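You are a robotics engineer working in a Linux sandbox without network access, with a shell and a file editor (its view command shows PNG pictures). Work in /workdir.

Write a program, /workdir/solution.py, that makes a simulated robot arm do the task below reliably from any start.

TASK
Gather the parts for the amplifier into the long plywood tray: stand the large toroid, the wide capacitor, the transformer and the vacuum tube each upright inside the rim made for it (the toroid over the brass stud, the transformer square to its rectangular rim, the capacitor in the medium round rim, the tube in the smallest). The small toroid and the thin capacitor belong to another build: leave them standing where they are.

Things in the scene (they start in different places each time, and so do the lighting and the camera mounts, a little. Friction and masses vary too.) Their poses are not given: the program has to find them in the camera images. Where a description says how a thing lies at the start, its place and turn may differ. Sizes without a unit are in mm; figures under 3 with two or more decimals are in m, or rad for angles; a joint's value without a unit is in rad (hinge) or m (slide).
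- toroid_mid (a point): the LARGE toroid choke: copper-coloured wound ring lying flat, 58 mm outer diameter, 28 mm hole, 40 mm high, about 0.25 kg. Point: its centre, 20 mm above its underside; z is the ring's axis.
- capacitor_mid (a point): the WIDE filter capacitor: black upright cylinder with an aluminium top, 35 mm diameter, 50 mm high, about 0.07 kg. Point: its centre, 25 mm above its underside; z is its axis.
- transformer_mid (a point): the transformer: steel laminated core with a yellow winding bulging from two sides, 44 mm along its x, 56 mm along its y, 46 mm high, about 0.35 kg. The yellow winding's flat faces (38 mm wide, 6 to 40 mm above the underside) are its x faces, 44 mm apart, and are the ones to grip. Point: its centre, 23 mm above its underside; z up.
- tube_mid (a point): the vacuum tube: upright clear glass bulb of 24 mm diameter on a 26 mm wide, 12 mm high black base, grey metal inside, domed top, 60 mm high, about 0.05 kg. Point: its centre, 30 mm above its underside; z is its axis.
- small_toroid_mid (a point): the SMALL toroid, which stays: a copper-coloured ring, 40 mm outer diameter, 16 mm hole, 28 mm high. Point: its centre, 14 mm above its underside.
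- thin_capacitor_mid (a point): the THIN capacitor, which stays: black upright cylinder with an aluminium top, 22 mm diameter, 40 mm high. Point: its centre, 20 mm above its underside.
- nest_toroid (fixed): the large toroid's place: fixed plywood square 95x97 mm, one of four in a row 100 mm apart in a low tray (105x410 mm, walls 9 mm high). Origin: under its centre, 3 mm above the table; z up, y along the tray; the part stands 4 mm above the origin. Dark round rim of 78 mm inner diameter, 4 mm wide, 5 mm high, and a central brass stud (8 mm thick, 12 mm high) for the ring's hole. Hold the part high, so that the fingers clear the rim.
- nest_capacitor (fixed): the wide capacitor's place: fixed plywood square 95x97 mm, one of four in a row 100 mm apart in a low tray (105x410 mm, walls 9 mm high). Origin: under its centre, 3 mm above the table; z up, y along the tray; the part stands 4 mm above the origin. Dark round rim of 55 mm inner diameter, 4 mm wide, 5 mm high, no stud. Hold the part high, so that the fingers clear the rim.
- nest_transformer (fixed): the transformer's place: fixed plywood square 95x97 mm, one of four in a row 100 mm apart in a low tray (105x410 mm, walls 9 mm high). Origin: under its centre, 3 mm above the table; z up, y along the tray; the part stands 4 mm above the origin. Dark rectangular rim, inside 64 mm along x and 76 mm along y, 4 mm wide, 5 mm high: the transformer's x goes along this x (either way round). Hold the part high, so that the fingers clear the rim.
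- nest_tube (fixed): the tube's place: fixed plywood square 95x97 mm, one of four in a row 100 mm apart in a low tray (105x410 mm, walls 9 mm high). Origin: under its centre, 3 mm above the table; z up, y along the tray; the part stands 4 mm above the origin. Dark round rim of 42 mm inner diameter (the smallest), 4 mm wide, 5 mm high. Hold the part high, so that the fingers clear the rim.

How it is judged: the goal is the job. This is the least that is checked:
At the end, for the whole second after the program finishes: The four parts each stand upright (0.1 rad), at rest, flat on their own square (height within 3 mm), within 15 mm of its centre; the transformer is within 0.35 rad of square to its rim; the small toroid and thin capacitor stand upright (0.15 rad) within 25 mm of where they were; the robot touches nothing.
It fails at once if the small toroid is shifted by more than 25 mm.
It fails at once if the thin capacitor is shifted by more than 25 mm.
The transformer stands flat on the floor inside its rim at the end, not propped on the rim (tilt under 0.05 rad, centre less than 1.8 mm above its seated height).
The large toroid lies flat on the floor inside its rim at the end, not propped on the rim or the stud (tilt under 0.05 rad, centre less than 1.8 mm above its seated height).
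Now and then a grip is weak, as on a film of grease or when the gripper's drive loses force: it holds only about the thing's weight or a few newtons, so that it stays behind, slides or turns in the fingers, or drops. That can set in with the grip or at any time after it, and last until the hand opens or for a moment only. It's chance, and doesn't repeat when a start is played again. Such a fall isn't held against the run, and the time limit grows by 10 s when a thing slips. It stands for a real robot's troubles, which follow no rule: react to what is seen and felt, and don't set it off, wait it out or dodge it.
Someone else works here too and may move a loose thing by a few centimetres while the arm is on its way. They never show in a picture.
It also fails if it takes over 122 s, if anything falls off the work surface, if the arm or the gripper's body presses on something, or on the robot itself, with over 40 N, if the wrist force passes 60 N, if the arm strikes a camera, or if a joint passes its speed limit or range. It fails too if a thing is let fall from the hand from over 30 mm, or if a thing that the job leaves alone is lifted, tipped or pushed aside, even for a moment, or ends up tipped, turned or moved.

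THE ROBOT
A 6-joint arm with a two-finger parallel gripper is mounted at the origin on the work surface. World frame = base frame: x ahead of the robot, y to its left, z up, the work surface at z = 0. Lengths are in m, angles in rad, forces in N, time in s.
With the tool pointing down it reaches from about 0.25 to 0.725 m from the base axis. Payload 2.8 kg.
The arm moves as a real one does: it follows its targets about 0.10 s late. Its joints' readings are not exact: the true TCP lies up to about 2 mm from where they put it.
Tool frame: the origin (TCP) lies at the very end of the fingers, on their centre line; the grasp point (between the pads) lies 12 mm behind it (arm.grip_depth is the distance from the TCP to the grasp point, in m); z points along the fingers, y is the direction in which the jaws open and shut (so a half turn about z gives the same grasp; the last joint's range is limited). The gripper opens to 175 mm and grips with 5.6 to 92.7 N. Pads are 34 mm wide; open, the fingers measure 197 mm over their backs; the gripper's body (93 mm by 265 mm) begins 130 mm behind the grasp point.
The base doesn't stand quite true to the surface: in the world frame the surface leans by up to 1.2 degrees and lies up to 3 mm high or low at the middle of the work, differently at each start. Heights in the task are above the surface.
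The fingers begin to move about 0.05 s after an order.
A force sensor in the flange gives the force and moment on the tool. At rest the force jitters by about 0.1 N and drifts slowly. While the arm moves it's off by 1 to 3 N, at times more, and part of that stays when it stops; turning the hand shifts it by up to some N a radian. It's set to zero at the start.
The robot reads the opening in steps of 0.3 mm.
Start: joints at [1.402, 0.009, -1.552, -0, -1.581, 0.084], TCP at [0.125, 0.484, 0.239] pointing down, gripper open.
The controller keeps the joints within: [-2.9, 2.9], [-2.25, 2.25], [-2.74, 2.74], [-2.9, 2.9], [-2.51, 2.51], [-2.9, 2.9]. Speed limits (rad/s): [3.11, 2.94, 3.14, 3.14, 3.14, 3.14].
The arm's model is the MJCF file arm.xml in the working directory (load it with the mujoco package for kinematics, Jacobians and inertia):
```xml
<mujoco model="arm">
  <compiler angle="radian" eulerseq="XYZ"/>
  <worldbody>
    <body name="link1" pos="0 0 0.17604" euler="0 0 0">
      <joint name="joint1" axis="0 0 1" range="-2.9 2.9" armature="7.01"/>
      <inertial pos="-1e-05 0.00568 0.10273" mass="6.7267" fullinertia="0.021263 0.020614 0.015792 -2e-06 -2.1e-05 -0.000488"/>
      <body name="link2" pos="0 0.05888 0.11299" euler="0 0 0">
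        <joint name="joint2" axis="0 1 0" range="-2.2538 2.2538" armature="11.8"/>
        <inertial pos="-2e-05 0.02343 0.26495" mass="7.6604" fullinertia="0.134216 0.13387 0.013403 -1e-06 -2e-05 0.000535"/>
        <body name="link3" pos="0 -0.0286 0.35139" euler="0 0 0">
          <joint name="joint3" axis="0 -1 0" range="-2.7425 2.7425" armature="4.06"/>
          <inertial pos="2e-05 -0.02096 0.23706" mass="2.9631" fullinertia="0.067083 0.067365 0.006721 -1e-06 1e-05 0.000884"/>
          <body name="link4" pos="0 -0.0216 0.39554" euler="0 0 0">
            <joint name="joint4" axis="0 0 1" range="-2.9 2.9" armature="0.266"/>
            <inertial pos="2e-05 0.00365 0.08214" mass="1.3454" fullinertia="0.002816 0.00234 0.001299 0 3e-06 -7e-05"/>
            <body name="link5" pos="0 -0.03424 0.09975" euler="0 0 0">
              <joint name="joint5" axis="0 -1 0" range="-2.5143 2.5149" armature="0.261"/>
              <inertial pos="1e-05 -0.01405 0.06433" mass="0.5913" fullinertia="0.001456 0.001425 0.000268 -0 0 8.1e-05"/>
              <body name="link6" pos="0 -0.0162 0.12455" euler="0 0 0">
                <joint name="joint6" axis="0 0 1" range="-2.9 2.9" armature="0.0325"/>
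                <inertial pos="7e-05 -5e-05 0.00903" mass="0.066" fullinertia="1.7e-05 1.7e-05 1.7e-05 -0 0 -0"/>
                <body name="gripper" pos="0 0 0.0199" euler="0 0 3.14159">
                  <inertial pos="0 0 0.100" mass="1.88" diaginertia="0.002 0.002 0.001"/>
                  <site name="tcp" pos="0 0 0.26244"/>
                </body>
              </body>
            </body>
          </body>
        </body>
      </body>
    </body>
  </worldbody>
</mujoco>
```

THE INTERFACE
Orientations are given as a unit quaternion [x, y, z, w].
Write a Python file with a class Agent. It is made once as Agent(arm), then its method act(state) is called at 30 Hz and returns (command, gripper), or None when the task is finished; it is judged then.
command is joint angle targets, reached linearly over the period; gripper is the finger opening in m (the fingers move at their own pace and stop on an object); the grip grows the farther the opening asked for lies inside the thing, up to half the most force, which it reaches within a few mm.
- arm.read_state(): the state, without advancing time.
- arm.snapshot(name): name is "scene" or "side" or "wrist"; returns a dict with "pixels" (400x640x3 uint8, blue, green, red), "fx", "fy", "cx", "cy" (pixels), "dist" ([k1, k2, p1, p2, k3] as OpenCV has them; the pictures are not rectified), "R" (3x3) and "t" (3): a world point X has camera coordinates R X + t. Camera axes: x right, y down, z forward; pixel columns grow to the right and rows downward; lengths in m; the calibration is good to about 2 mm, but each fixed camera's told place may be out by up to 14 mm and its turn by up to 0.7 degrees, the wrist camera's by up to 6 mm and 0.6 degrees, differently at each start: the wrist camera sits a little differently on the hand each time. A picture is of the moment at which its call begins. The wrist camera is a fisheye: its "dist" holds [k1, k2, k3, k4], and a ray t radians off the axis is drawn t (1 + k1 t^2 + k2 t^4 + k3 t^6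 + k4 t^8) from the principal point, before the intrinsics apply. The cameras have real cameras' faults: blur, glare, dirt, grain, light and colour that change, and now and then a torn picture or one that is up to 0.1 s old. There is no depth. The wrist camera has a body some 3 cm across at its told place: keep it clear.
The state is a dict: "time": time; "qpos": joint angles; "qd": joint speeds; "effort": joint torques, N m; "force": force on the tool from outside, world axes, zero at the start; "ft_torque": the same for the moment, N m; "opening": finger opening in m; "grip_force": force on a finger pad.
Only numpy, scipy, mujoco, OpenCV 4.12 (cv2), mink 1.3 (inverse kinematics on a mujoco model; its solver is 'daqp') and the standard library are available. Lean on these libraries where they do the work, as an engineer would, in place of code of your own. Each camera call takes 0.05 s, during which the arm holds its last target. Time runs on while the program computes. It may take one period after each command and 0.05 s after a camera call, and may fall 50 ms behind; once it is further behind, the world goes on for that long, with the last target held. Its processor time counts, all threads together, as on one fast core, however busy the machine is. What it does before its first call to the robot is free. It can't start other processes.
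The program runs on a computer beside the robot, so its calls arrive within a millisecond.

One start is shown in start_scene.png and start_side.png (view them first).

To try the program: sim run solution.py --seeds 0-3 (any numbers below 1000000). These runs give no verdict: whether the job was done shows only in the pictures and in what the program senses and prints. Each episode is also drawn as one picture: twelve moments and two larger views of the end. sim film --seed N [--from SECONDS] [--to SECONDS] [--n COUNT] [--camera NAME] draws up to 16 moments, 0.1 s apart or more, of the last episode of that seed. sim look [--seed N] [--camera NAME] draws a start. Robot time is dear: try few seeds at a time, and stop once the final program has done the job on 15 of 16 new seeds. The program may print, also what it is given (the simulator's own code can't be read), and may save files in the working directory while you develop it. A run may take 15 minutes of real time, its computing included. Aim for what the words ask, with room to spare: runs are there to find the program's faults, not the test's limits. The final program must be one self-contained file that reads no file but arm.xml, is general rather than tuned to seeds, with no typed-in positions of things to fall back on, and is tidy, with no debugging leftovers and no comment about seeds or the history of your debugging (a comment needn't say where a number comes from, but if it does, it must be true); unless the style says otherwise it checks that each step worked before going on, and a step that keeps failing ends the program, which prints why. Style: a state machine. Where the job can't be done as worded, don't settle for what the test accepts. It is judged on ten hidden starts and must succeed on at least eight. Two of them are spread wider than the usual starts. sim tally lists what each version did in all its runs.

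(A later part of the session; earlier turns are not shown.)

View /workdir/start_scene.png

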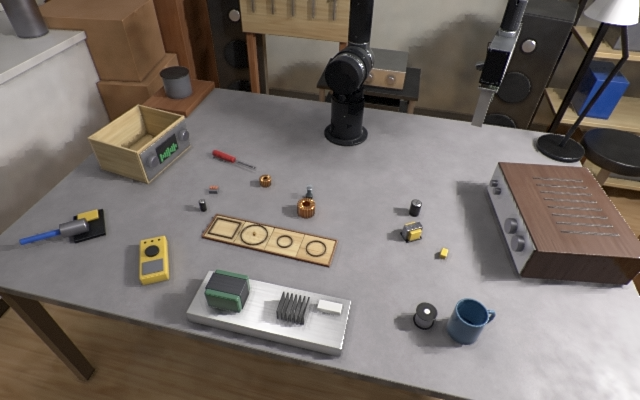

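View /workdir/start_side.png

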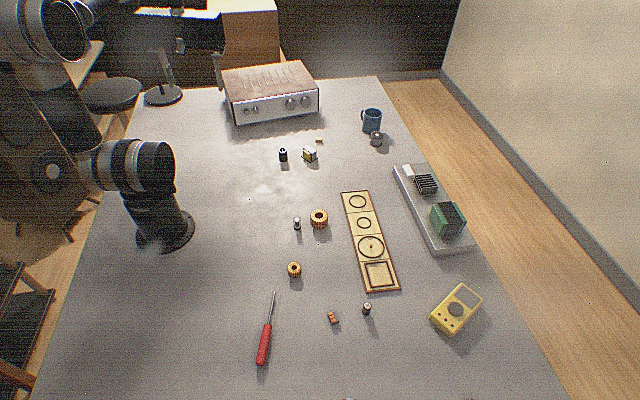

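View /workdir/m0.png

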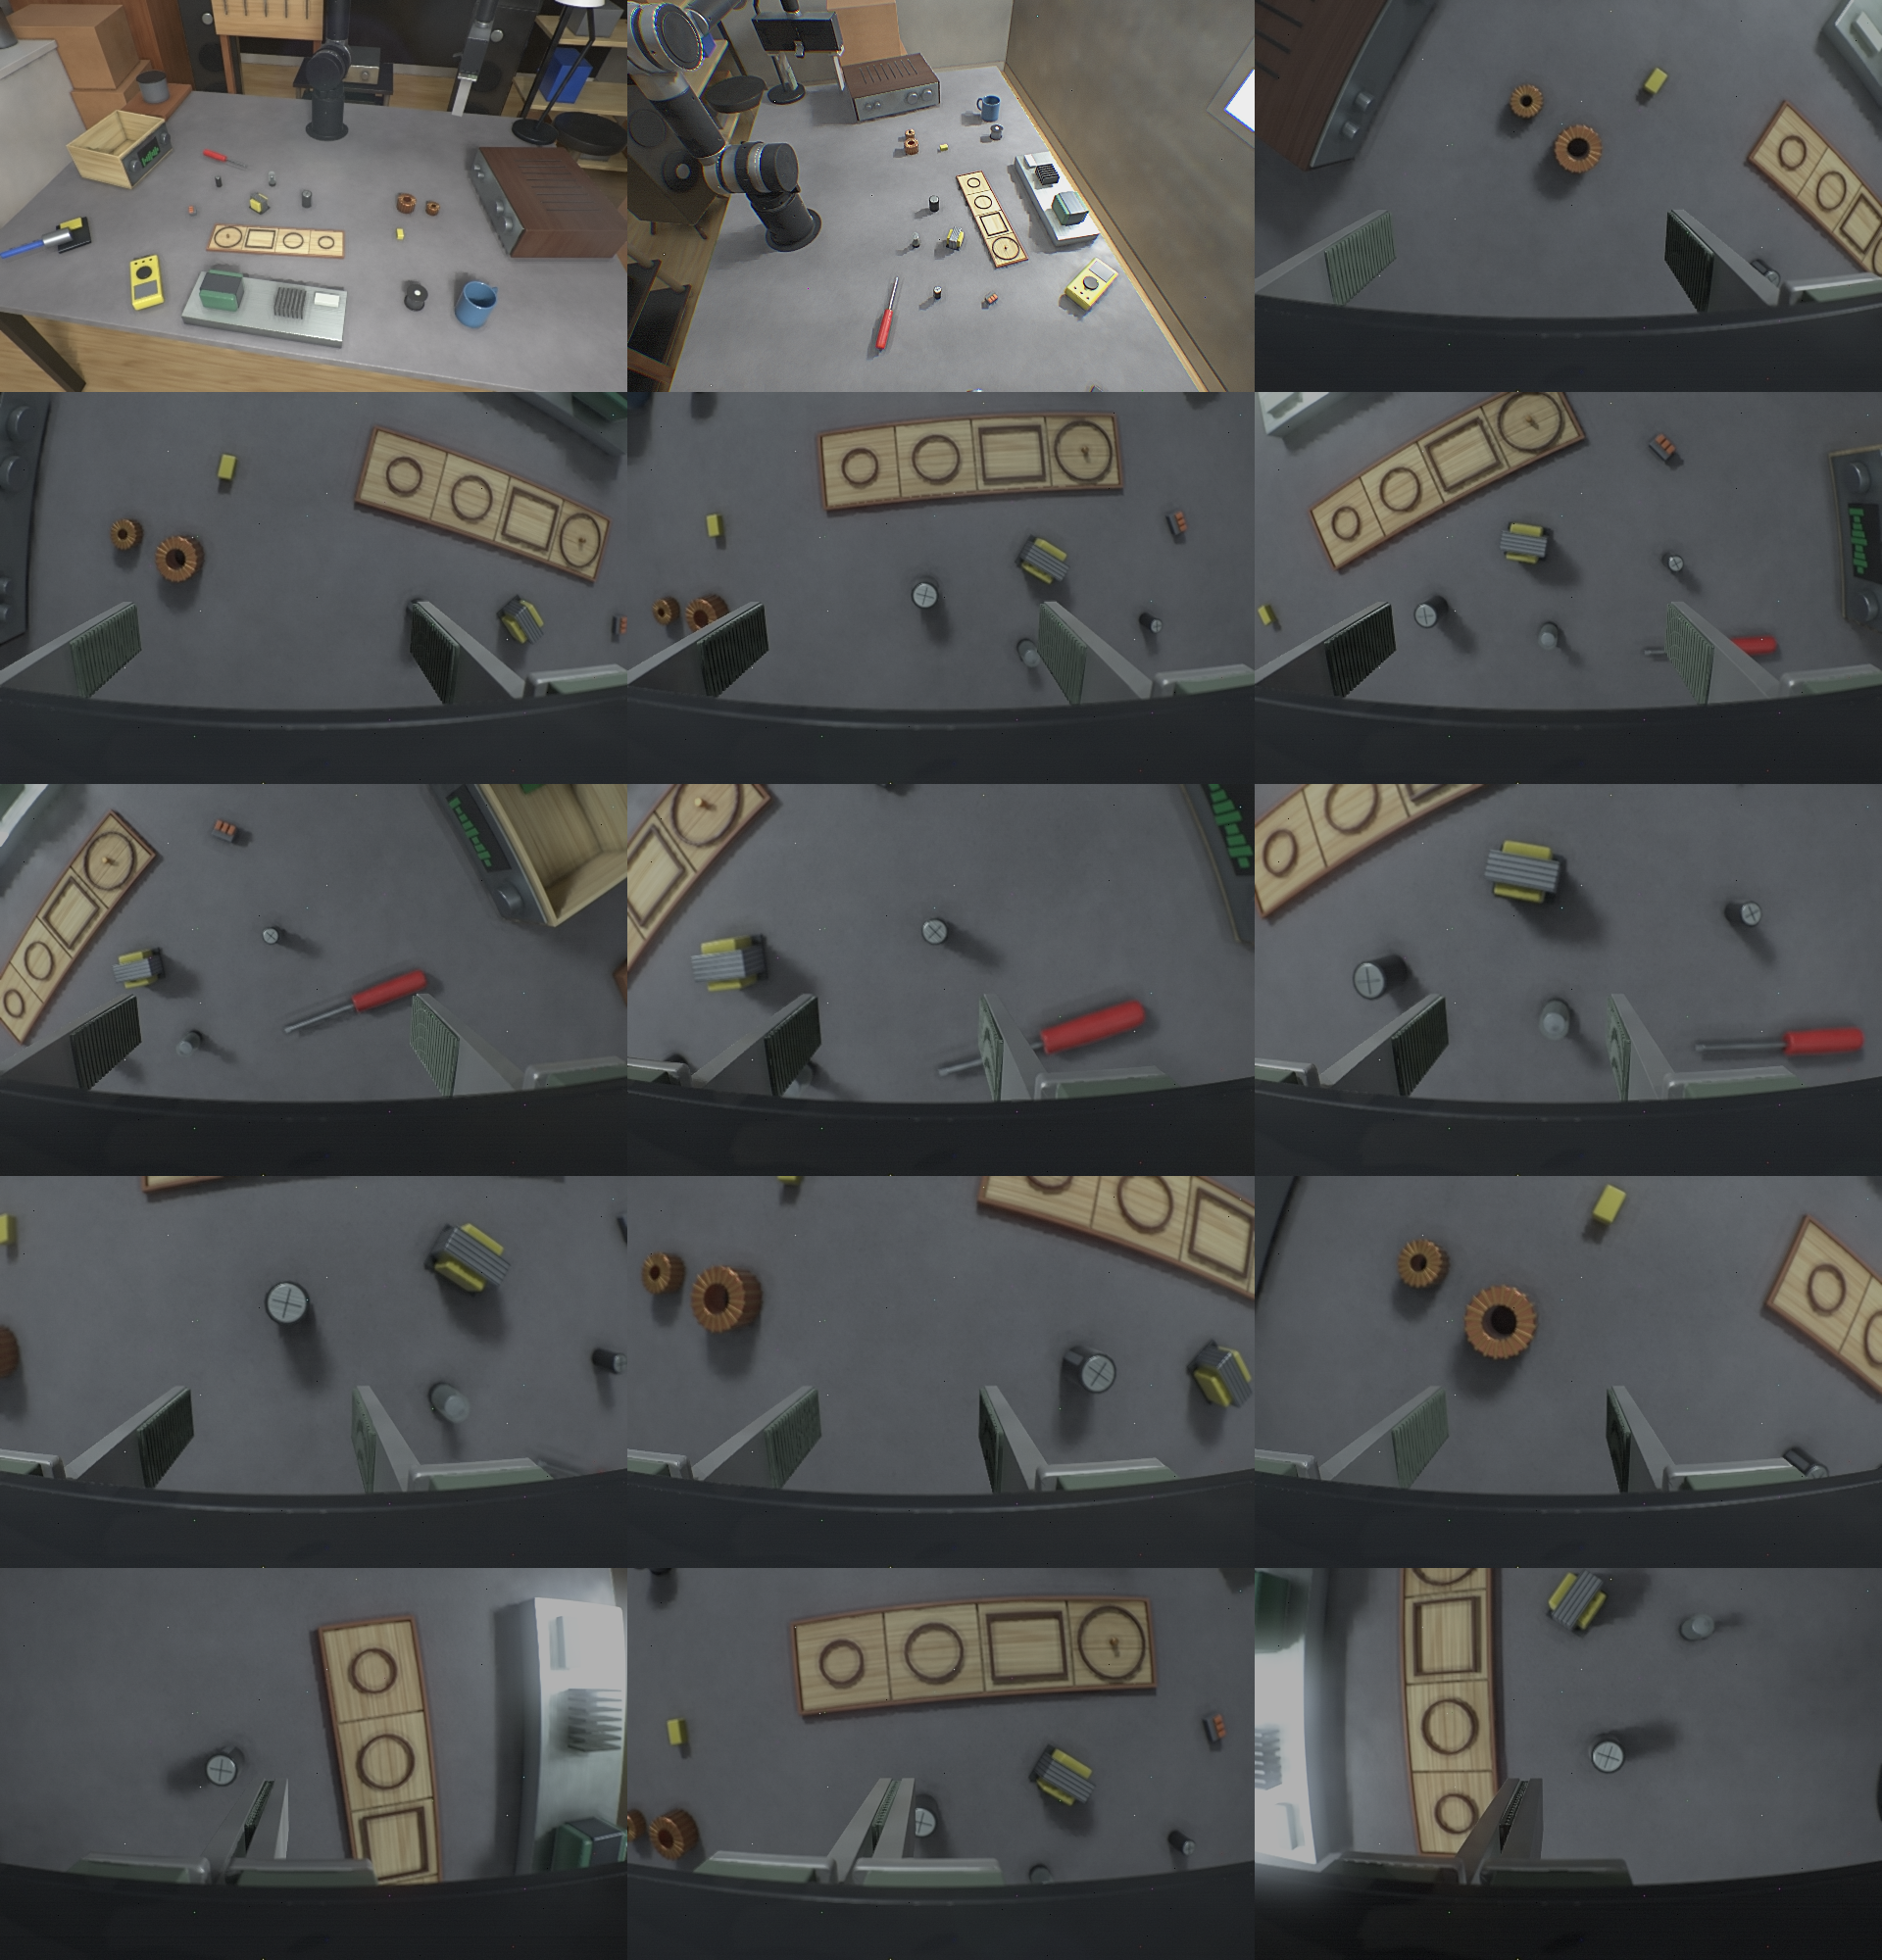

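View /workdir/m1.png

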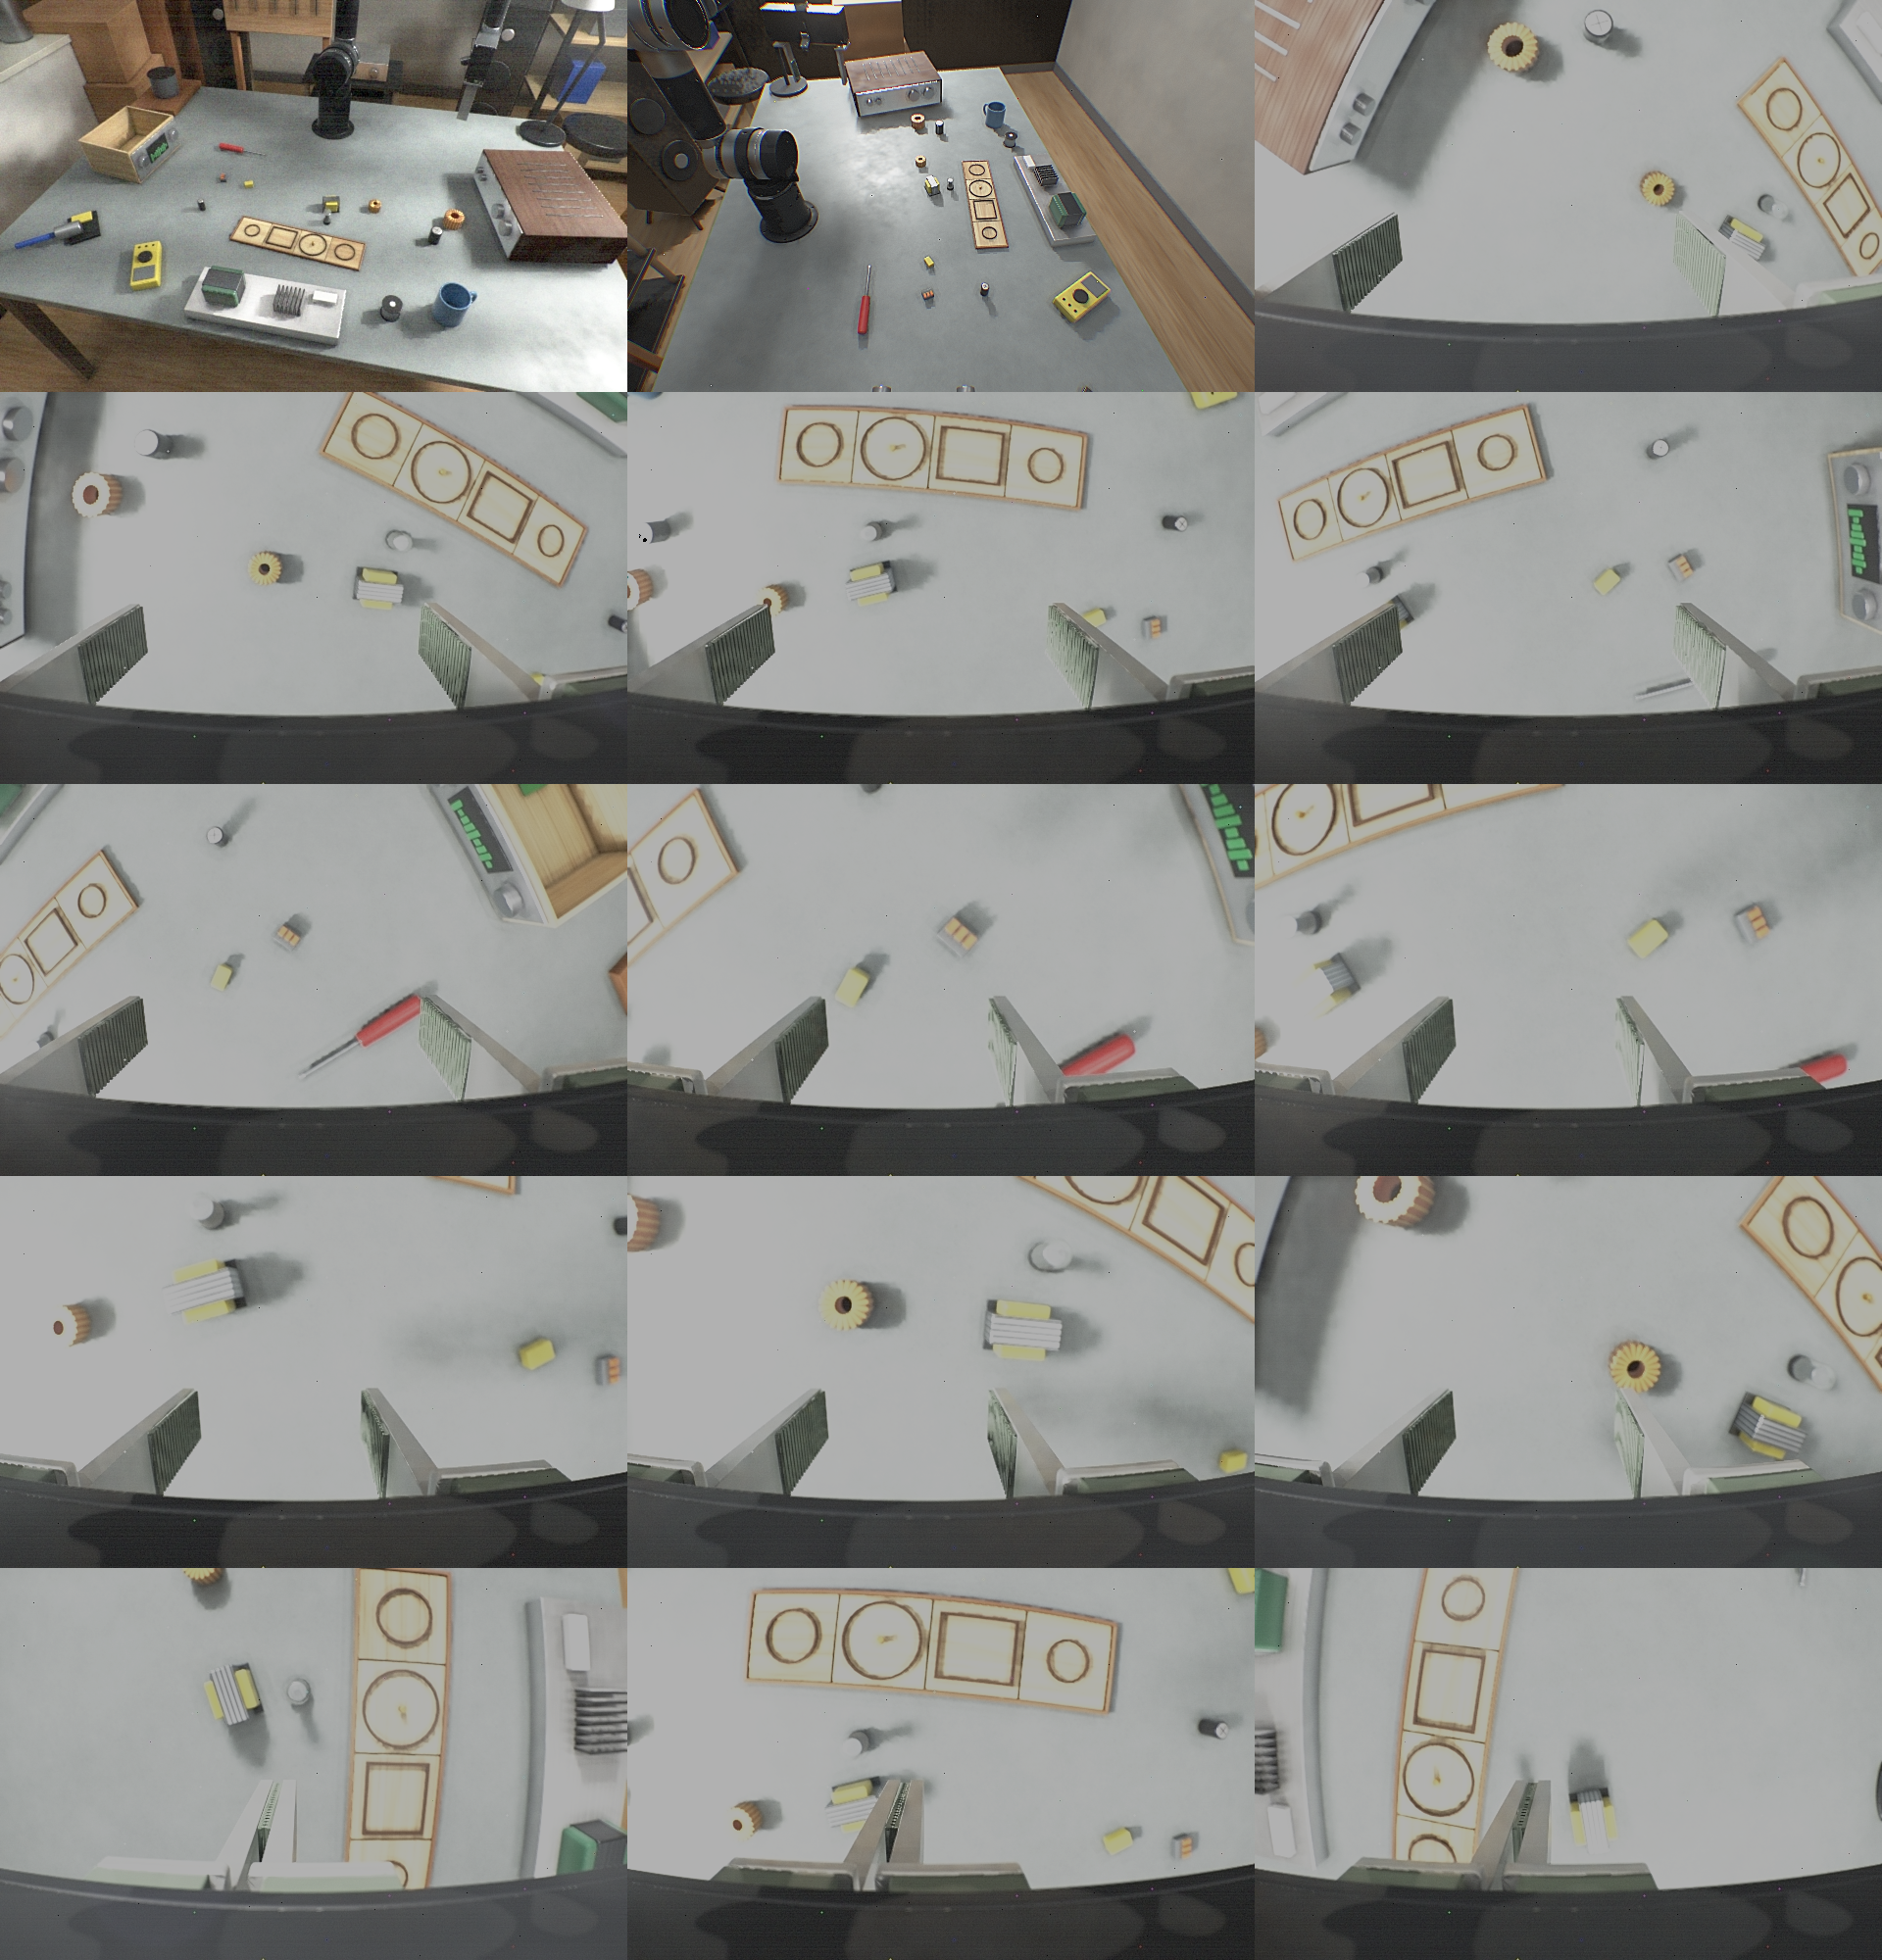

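```bash
cd /workdir; python -c "
import cv2,numpy as np,pickle
r=[]
for k in (2,3):
  o,l=pickle.load(open(f'data/c{k}.pkl','rb'))
  im=[o[i]['pixels'] for i in (4,6,7,10,11,13)]
  r+=[np.hstack(im[i:i+3]) for i in (0,3)]
cv2.imwrite('m.png',np.vstack(r))
np.set_printoptions(precision=3,suppress=True,linewidth=150)
for st,q in l[::12]: print(round(st['time'],2),st['force'],st['ft_torque'],st['opening'],st['grip_force'],(st['qpos']-q)*1000)
"
```

View /workdir/m.png

View /workdir/pics/film_6_2.png

```text
0.0 [0. 0. 0.] [-0.006  0.001  0.005] 0.17496 0.0 [-0.    -0.021 -0.189  0.     0.166 -0.018]
0.6 [-0.523  0.839 -1.232] [0.006 0.008 0.001] 0.17496 0.0 [ -0.072  -8.167 -61.568   0.073  53.595  -6.138]
1.0 [ 0.087 -0.314 -1.756] [-0.036  0.018  0.   ] 0.17496 0.0 [-0.103 -0.875 -0.425  0.098  1.232 -0.297]
1.4 [-5.928  0.716 -0.777] [0.16  0.607 0.041] 0.17496 0.0 [112.543  -9.014  -2.491   0.238  -7.946   4.384]
1.8 [ 5.991 -4.873 -1.503] [-0.362 -0.594 -0.047] 0.17496 0.0 [80.514 -5.297 -2.728 -0.04  -9.574  4.517]
2.2 [-0.55  -0.318 -1.237] [ 0.012  0.022 -0.002] 0.17496 0.0 [ 0.334  1.095 -0.512 -0.288 -1.987  0.574]
2.65 [ 1.161  1.699 -3.05 ] [0.159 0.033 0.004] 0.17496 0.0 [121.038   1.102  -0.06   -0.256  -0.141   0.128]
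3.05 [ 0.128 -0.286 -1.153] [0.051 0.039 0.005] 0.17496 0.0 [ 0.051  1.094 -0.068 -0.268 -0.141  0.13 ]
3.5 [-1.319  1.658 -1.023] [0.338 0.129 0.004] 0.17496 0.0 [65.667  0.342 -0.059 -0.136 -0.139  0.001]
3.9 [ 1.025 -4.986 -0.693] [-0.418 -0.046 -0.033] 0.17496 0.0 [47.125  0.098 -0.064  0.099 -0.147  0.016]
4.3 [-0.327 -1.138 -0.007] [-0.018  0.012 -0.017] 0.17496 0.0 [ 0.796  0.085 -0.06   0.184 -0.145  0.008]
4.75 [ 1.935  0.086 -1.193] [ 0.125 -0.103 -0.005] 0.17496 0.0 [120.53    0.091   0.229   0.223   0.539   0.004]
5.15 [ 0.324 -0.757 -1.298] [ 0.066 -0.032 -0.007] 0.17496 0.0 [-0.376  0.077  0.221  0.218  0.53   0.009]
5.6 [ 1.46   1.678 -1.062] [ 0.352 -0.128  0.007] 0.17496 0.0 [65.651 -0.067  0.229  0.275  0.53  -0.004]
6.0 [-3.76  -4.731 -1.803] [-0.363  0.208 -0.039] 0.17496 0.0 [47.118 -0.264  0.223  0.1    0.527  0.019]
6.4 [ 0.046 -1.561 -0.512] [-0.031  0.012 -0.014] 0.17496 0.0 [ 0.352 -0.247  0.628  0.195  0.153  0.   ]
6.85 [ 0.093 -3.095 -0.18 ] [-0.143 -0.054 -0.024] 0.10368 0.0 [ -29.999   10.686  133.124    0.174 -117.269   -2.296]
7.25 [ 0.511 -3.029 -0.002] [-0.125 -0.052 -0.016] 0.0999 0.0 [ 1.208  0.509  0.725  0.176 -2.644 -1.058]
7.7 [-1.32  -6.009 -0.488] [-0.38   0.082 -0.029] 0.0999 0.0 [-55.732  25.852  27.141   0.113   0.392  -1.663]
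8.1 [ 0.633  0.786 -0.565] [ 0.279 -0.004  0.009] 0.0999 0.0 [-39.605  17.018  19.787   0.252   2.498  -1.448]
8.5 [-0.376 -2.169 -0.981] [-0.033  0.019 -0.022] 0.0999 0.0 [ 0.164 -1.898  1.224  0.184  2.236 -0.034]
8.95 [ 1.355 -3.223 -0.696] [-0.144 -0.055 -0.023] 0.0999 0.0 [-110.489   34.289   26.06     0.159    3.753   -2.09 ]
9.35 [-0.518 -1.845 -0.835] [-0.079  0.008 -0.015] 0.0999 0.0 [-0.091  2.062  0.003  0.171  0.33  -0.039]
9.8 [-0.887 -4.516 -0.483] [-0.348  0.071 -0.027] 0.0999 0.0 [-57.608 -17.477 -16.415   0.121  -2.038   1.405]
10.2 [-0.377  1.334 -0.407] [ 0.275 -0.008 -0.002] 0.0999 0.0 [-41.74  -14.702 -12.953  -0.15   -5.96    2.362]
10.6 [-0.224 -0.967 -0.938] [-0.013  0.005 -0.01 ] 0.0999 0.0 [-0.259 -1.932 -1.152 -0.208 -1.355  0.389]
11.05 [ 0.134 -2.101 -0.059] [-0.154 -0.037 -0.026] 0.0999 0.0 [-86.963 -47.845 -45.415  -0.24   -1.198   3.027]
11.45 [ 0.317 -1.03  -0.939] [-0.054 -0.049 -0.006] 0.0999 0.0 [ 0.022  1.679  0.03  -0.225  0.333  0.1  ]
11.9 [-0.041 -0.588 -1.782] [ 0.006  0.068 -0.019] 0.07263 0.0 [11.661 -1.458 -5.921 -0.185  4.089 27.012]
12.3 [-2.185  0.536 -0.304] [ 0.08   0.065 -0.008] 0.00054 0.0 [ 67.294 -16.852 -31.974  -0.18   22.501 165.306]
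12.7 [ 0.954  1.356 -1.764] [-0.028 -0.035 -0.004] 0.00054 0.0 [ 77.906 -18.656 -37.317  -0.209  26.413 198.757]
13.1 [-0.156 -1.728 -0.649] [-0.157 -0.011  0.003] 0.00054 0.0 [ 27.23   -9.281 -13.788  -0.225  12.243  76.659]
13.5 [ 0.147  0.383 -0.842] [-0.005  0.014  0.007] 0.00054 0.0 [-0.443 -1.95  -0.333 -0.197  1.381  0.27 ]
13.95 [-0.335  0.496 -0.428] [-0.009 -0.001  0.008] 0.00054 0.0 [ -0.441  -0.108   0.02   -0.2     0.173 -39.455]
14.35 [ 0.659 -0.342 -1.346] [-0.018 -0.008 -0.001] 0.00054 0.0 [  -0.443   -0.044    0.035   -0.203    0.111 -181.159]
14.75 [ 0.156  0.301 -0.993] [-0.036  0.005 -0.004] 0.00054 0.0 [  -0.443   -0.05     0.027   -0.197    0.106 -193.026]
15.15 [ 1.003 -0.913  0.381] [-0.033  0.005 -0.015] 0.00054 0.0 [ -0.443  -0.045   0.035  -0.201   0.115 -55.903]
15.55 [ 0.53  -1.757 -1.254] [-0.028 -0.007 -0.022] 0.00054 0.0 [-0.446 -0.048  0.032 -0.203  0.114 -0.248]
16.0 [ 0.729 -1.718 -1.203] [-0.02   0.005 -0.003] 0.00054 0.0 [ -0.445  -0.049   0.029  -0.2     0.113 -61.408]
16.4 [-1.233 -2.402 -0.481] [-0.035  0.006 -0.002] 0.00054 0.0 [  -0.446   -0.047    0.031   -0.201    0.111 -195.541]
16.8 [-0.074 -1.669 -2.035] [-0.032  0.006 -0.007] 0.00054 0.0 [  -0.449   -0.049    0.033   -0.195    0.115 -175.913]
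17.2 [-0.602 -0.934 -0.59 ] [-0.016  0.02  -0.01 ] 0.00054 0.0 [ -0.449  -0.046   0.037  -0.197   0.108 -32.84 ]
17.6 [-1.376 -1.323 -0.44 ] [-0.02   0.033 -0.012] 0.00054 0.0 [-0.447 -0.052  0.034 -0.197 -0.263  0.052]
```

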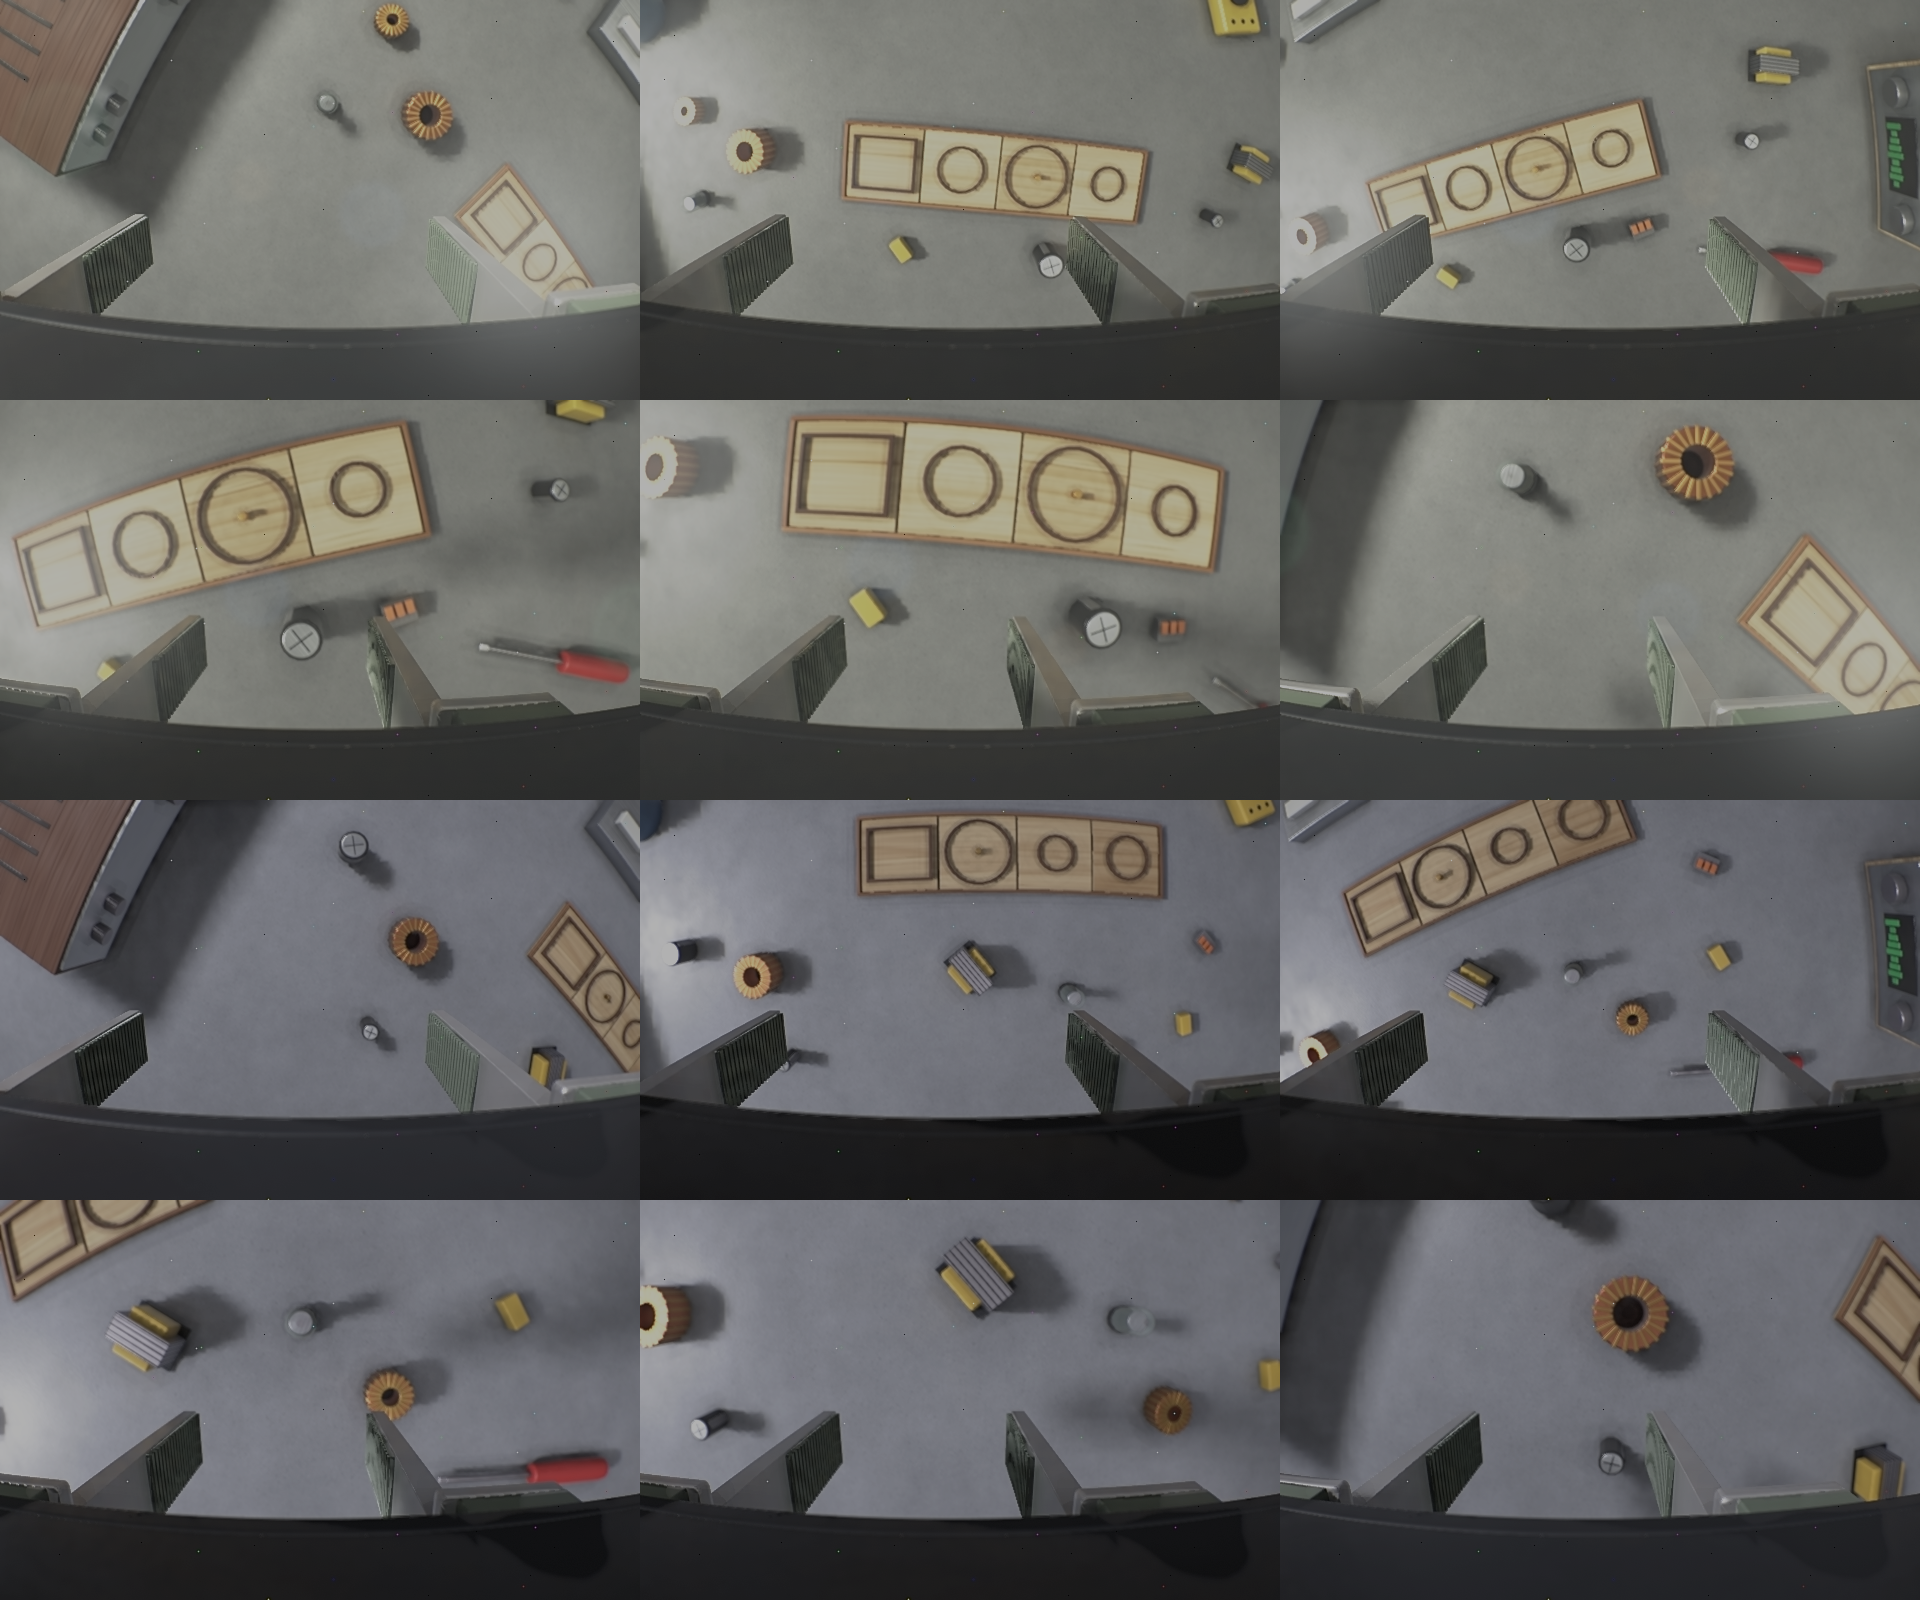

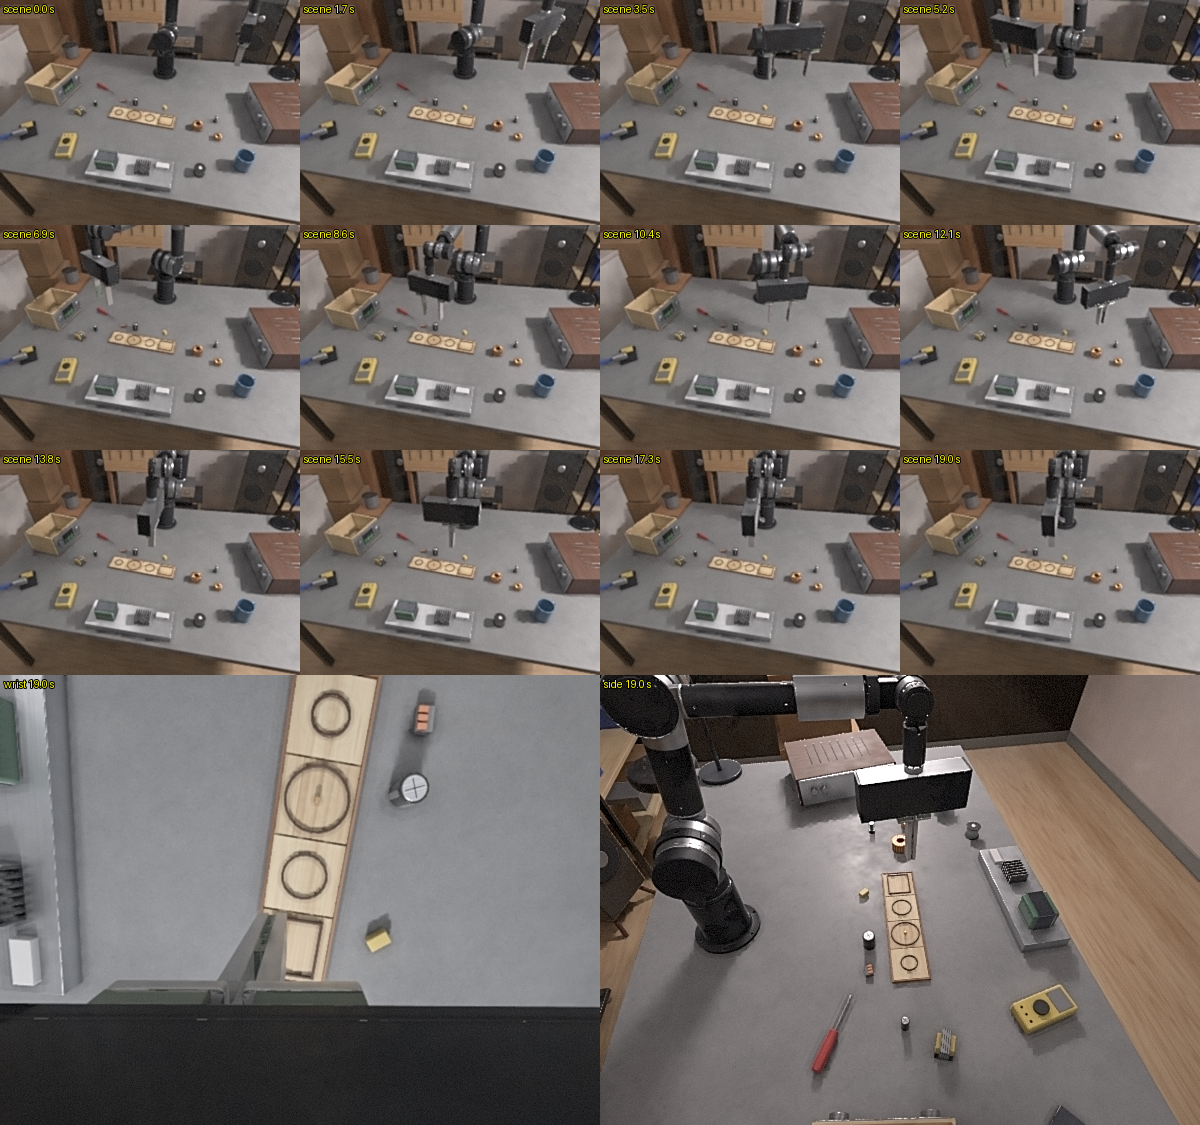

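```bash
cd /workdir; cat > dev/zoom.py <<'E'
import cv2,numpy as np,pickle
def proj(c,X):
    P=np.atleast_2d(X)@c['R'].T+c['t']
    r=np.hypot(P[:,0],P[:,1]); t=np.arctan2(r,P[:,2]); s=t*(1+c['dist'][0]*t*t)/r
    return np.c_[c['fx']*P[:,0]*s+c['cx'],c['fy']*P[:,1]*s+c['cy']]
def back(c,u,v,z):
    x=(u-c['cx'])/c['fx'];y=(v-c['cy'])/c['fy'];t=np.hypot(x,y);t2=t/(1+c['dist'][0]*t*t)
    d=c['R'].T@np.array([x/t*np.sin(t2),y/t*np.sin(t2),np.cos(t2)]);C=-c['R'].T@c['t']
    return C+d*(z-C[2])/d[2]
rows=[]
for k,i,u,v in((0,10,306,240),(1,12,432,82),(2,13,236,76),(3,10,300,122)):
    o,l=pickle.load(open(f'data/c{k}.pkl','rb'))
    X=back(o[i],u,v,.055);X[2]=.03;print(X);row=[]
    for c in o[4:]:
        p=proj(c,X)[0]
        if 20<p[0]<620 and 15<p[1]<290: row.append(cv2.resize(cv2.getRectSubPix(c['pixels'],(70,70),tuple(map(float,p))),(280,280),interpolation=cv2.INTER_CUBIC))
    row=(row[::-1]+[np.zeros((280,280,3),np.uint8)]*7)[:7]; rows.append(np.hstack(row))
cv2.imwrite('m.png',np.vstack(rows))
row=[]
for k,i,u,v in((0,10,274,88),(3,11,336,76),(0,11,292,130),(0,13,250,148),(0,9,314,150),(1,12,402,158)):
    o,l=pickle.load(open(f'data/c{k}.pkl','rb'))
    row.append(cv2.resize(cv2.getRectSubPix(o[i]['pixels'],(110,110),(u,v)),(550,550),interpolation=cv2.INTER_CUBIC))
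cv2.imwrite('m2.png',np.vstack([np.hstack(row[:3]),np.hstack(row[3:])]))
E
python dev/zoom.py
```

View /workdir/m.png

View /workdir/m2.png

```text
[ 0.40412382 -0.14303658  0.03      ]
[0.55309152 0.06807234 0.03      ]
[0.48290102 0.36033052 0.03      ]
[ 0.49093872 -0.16694624  0.03      ]
```

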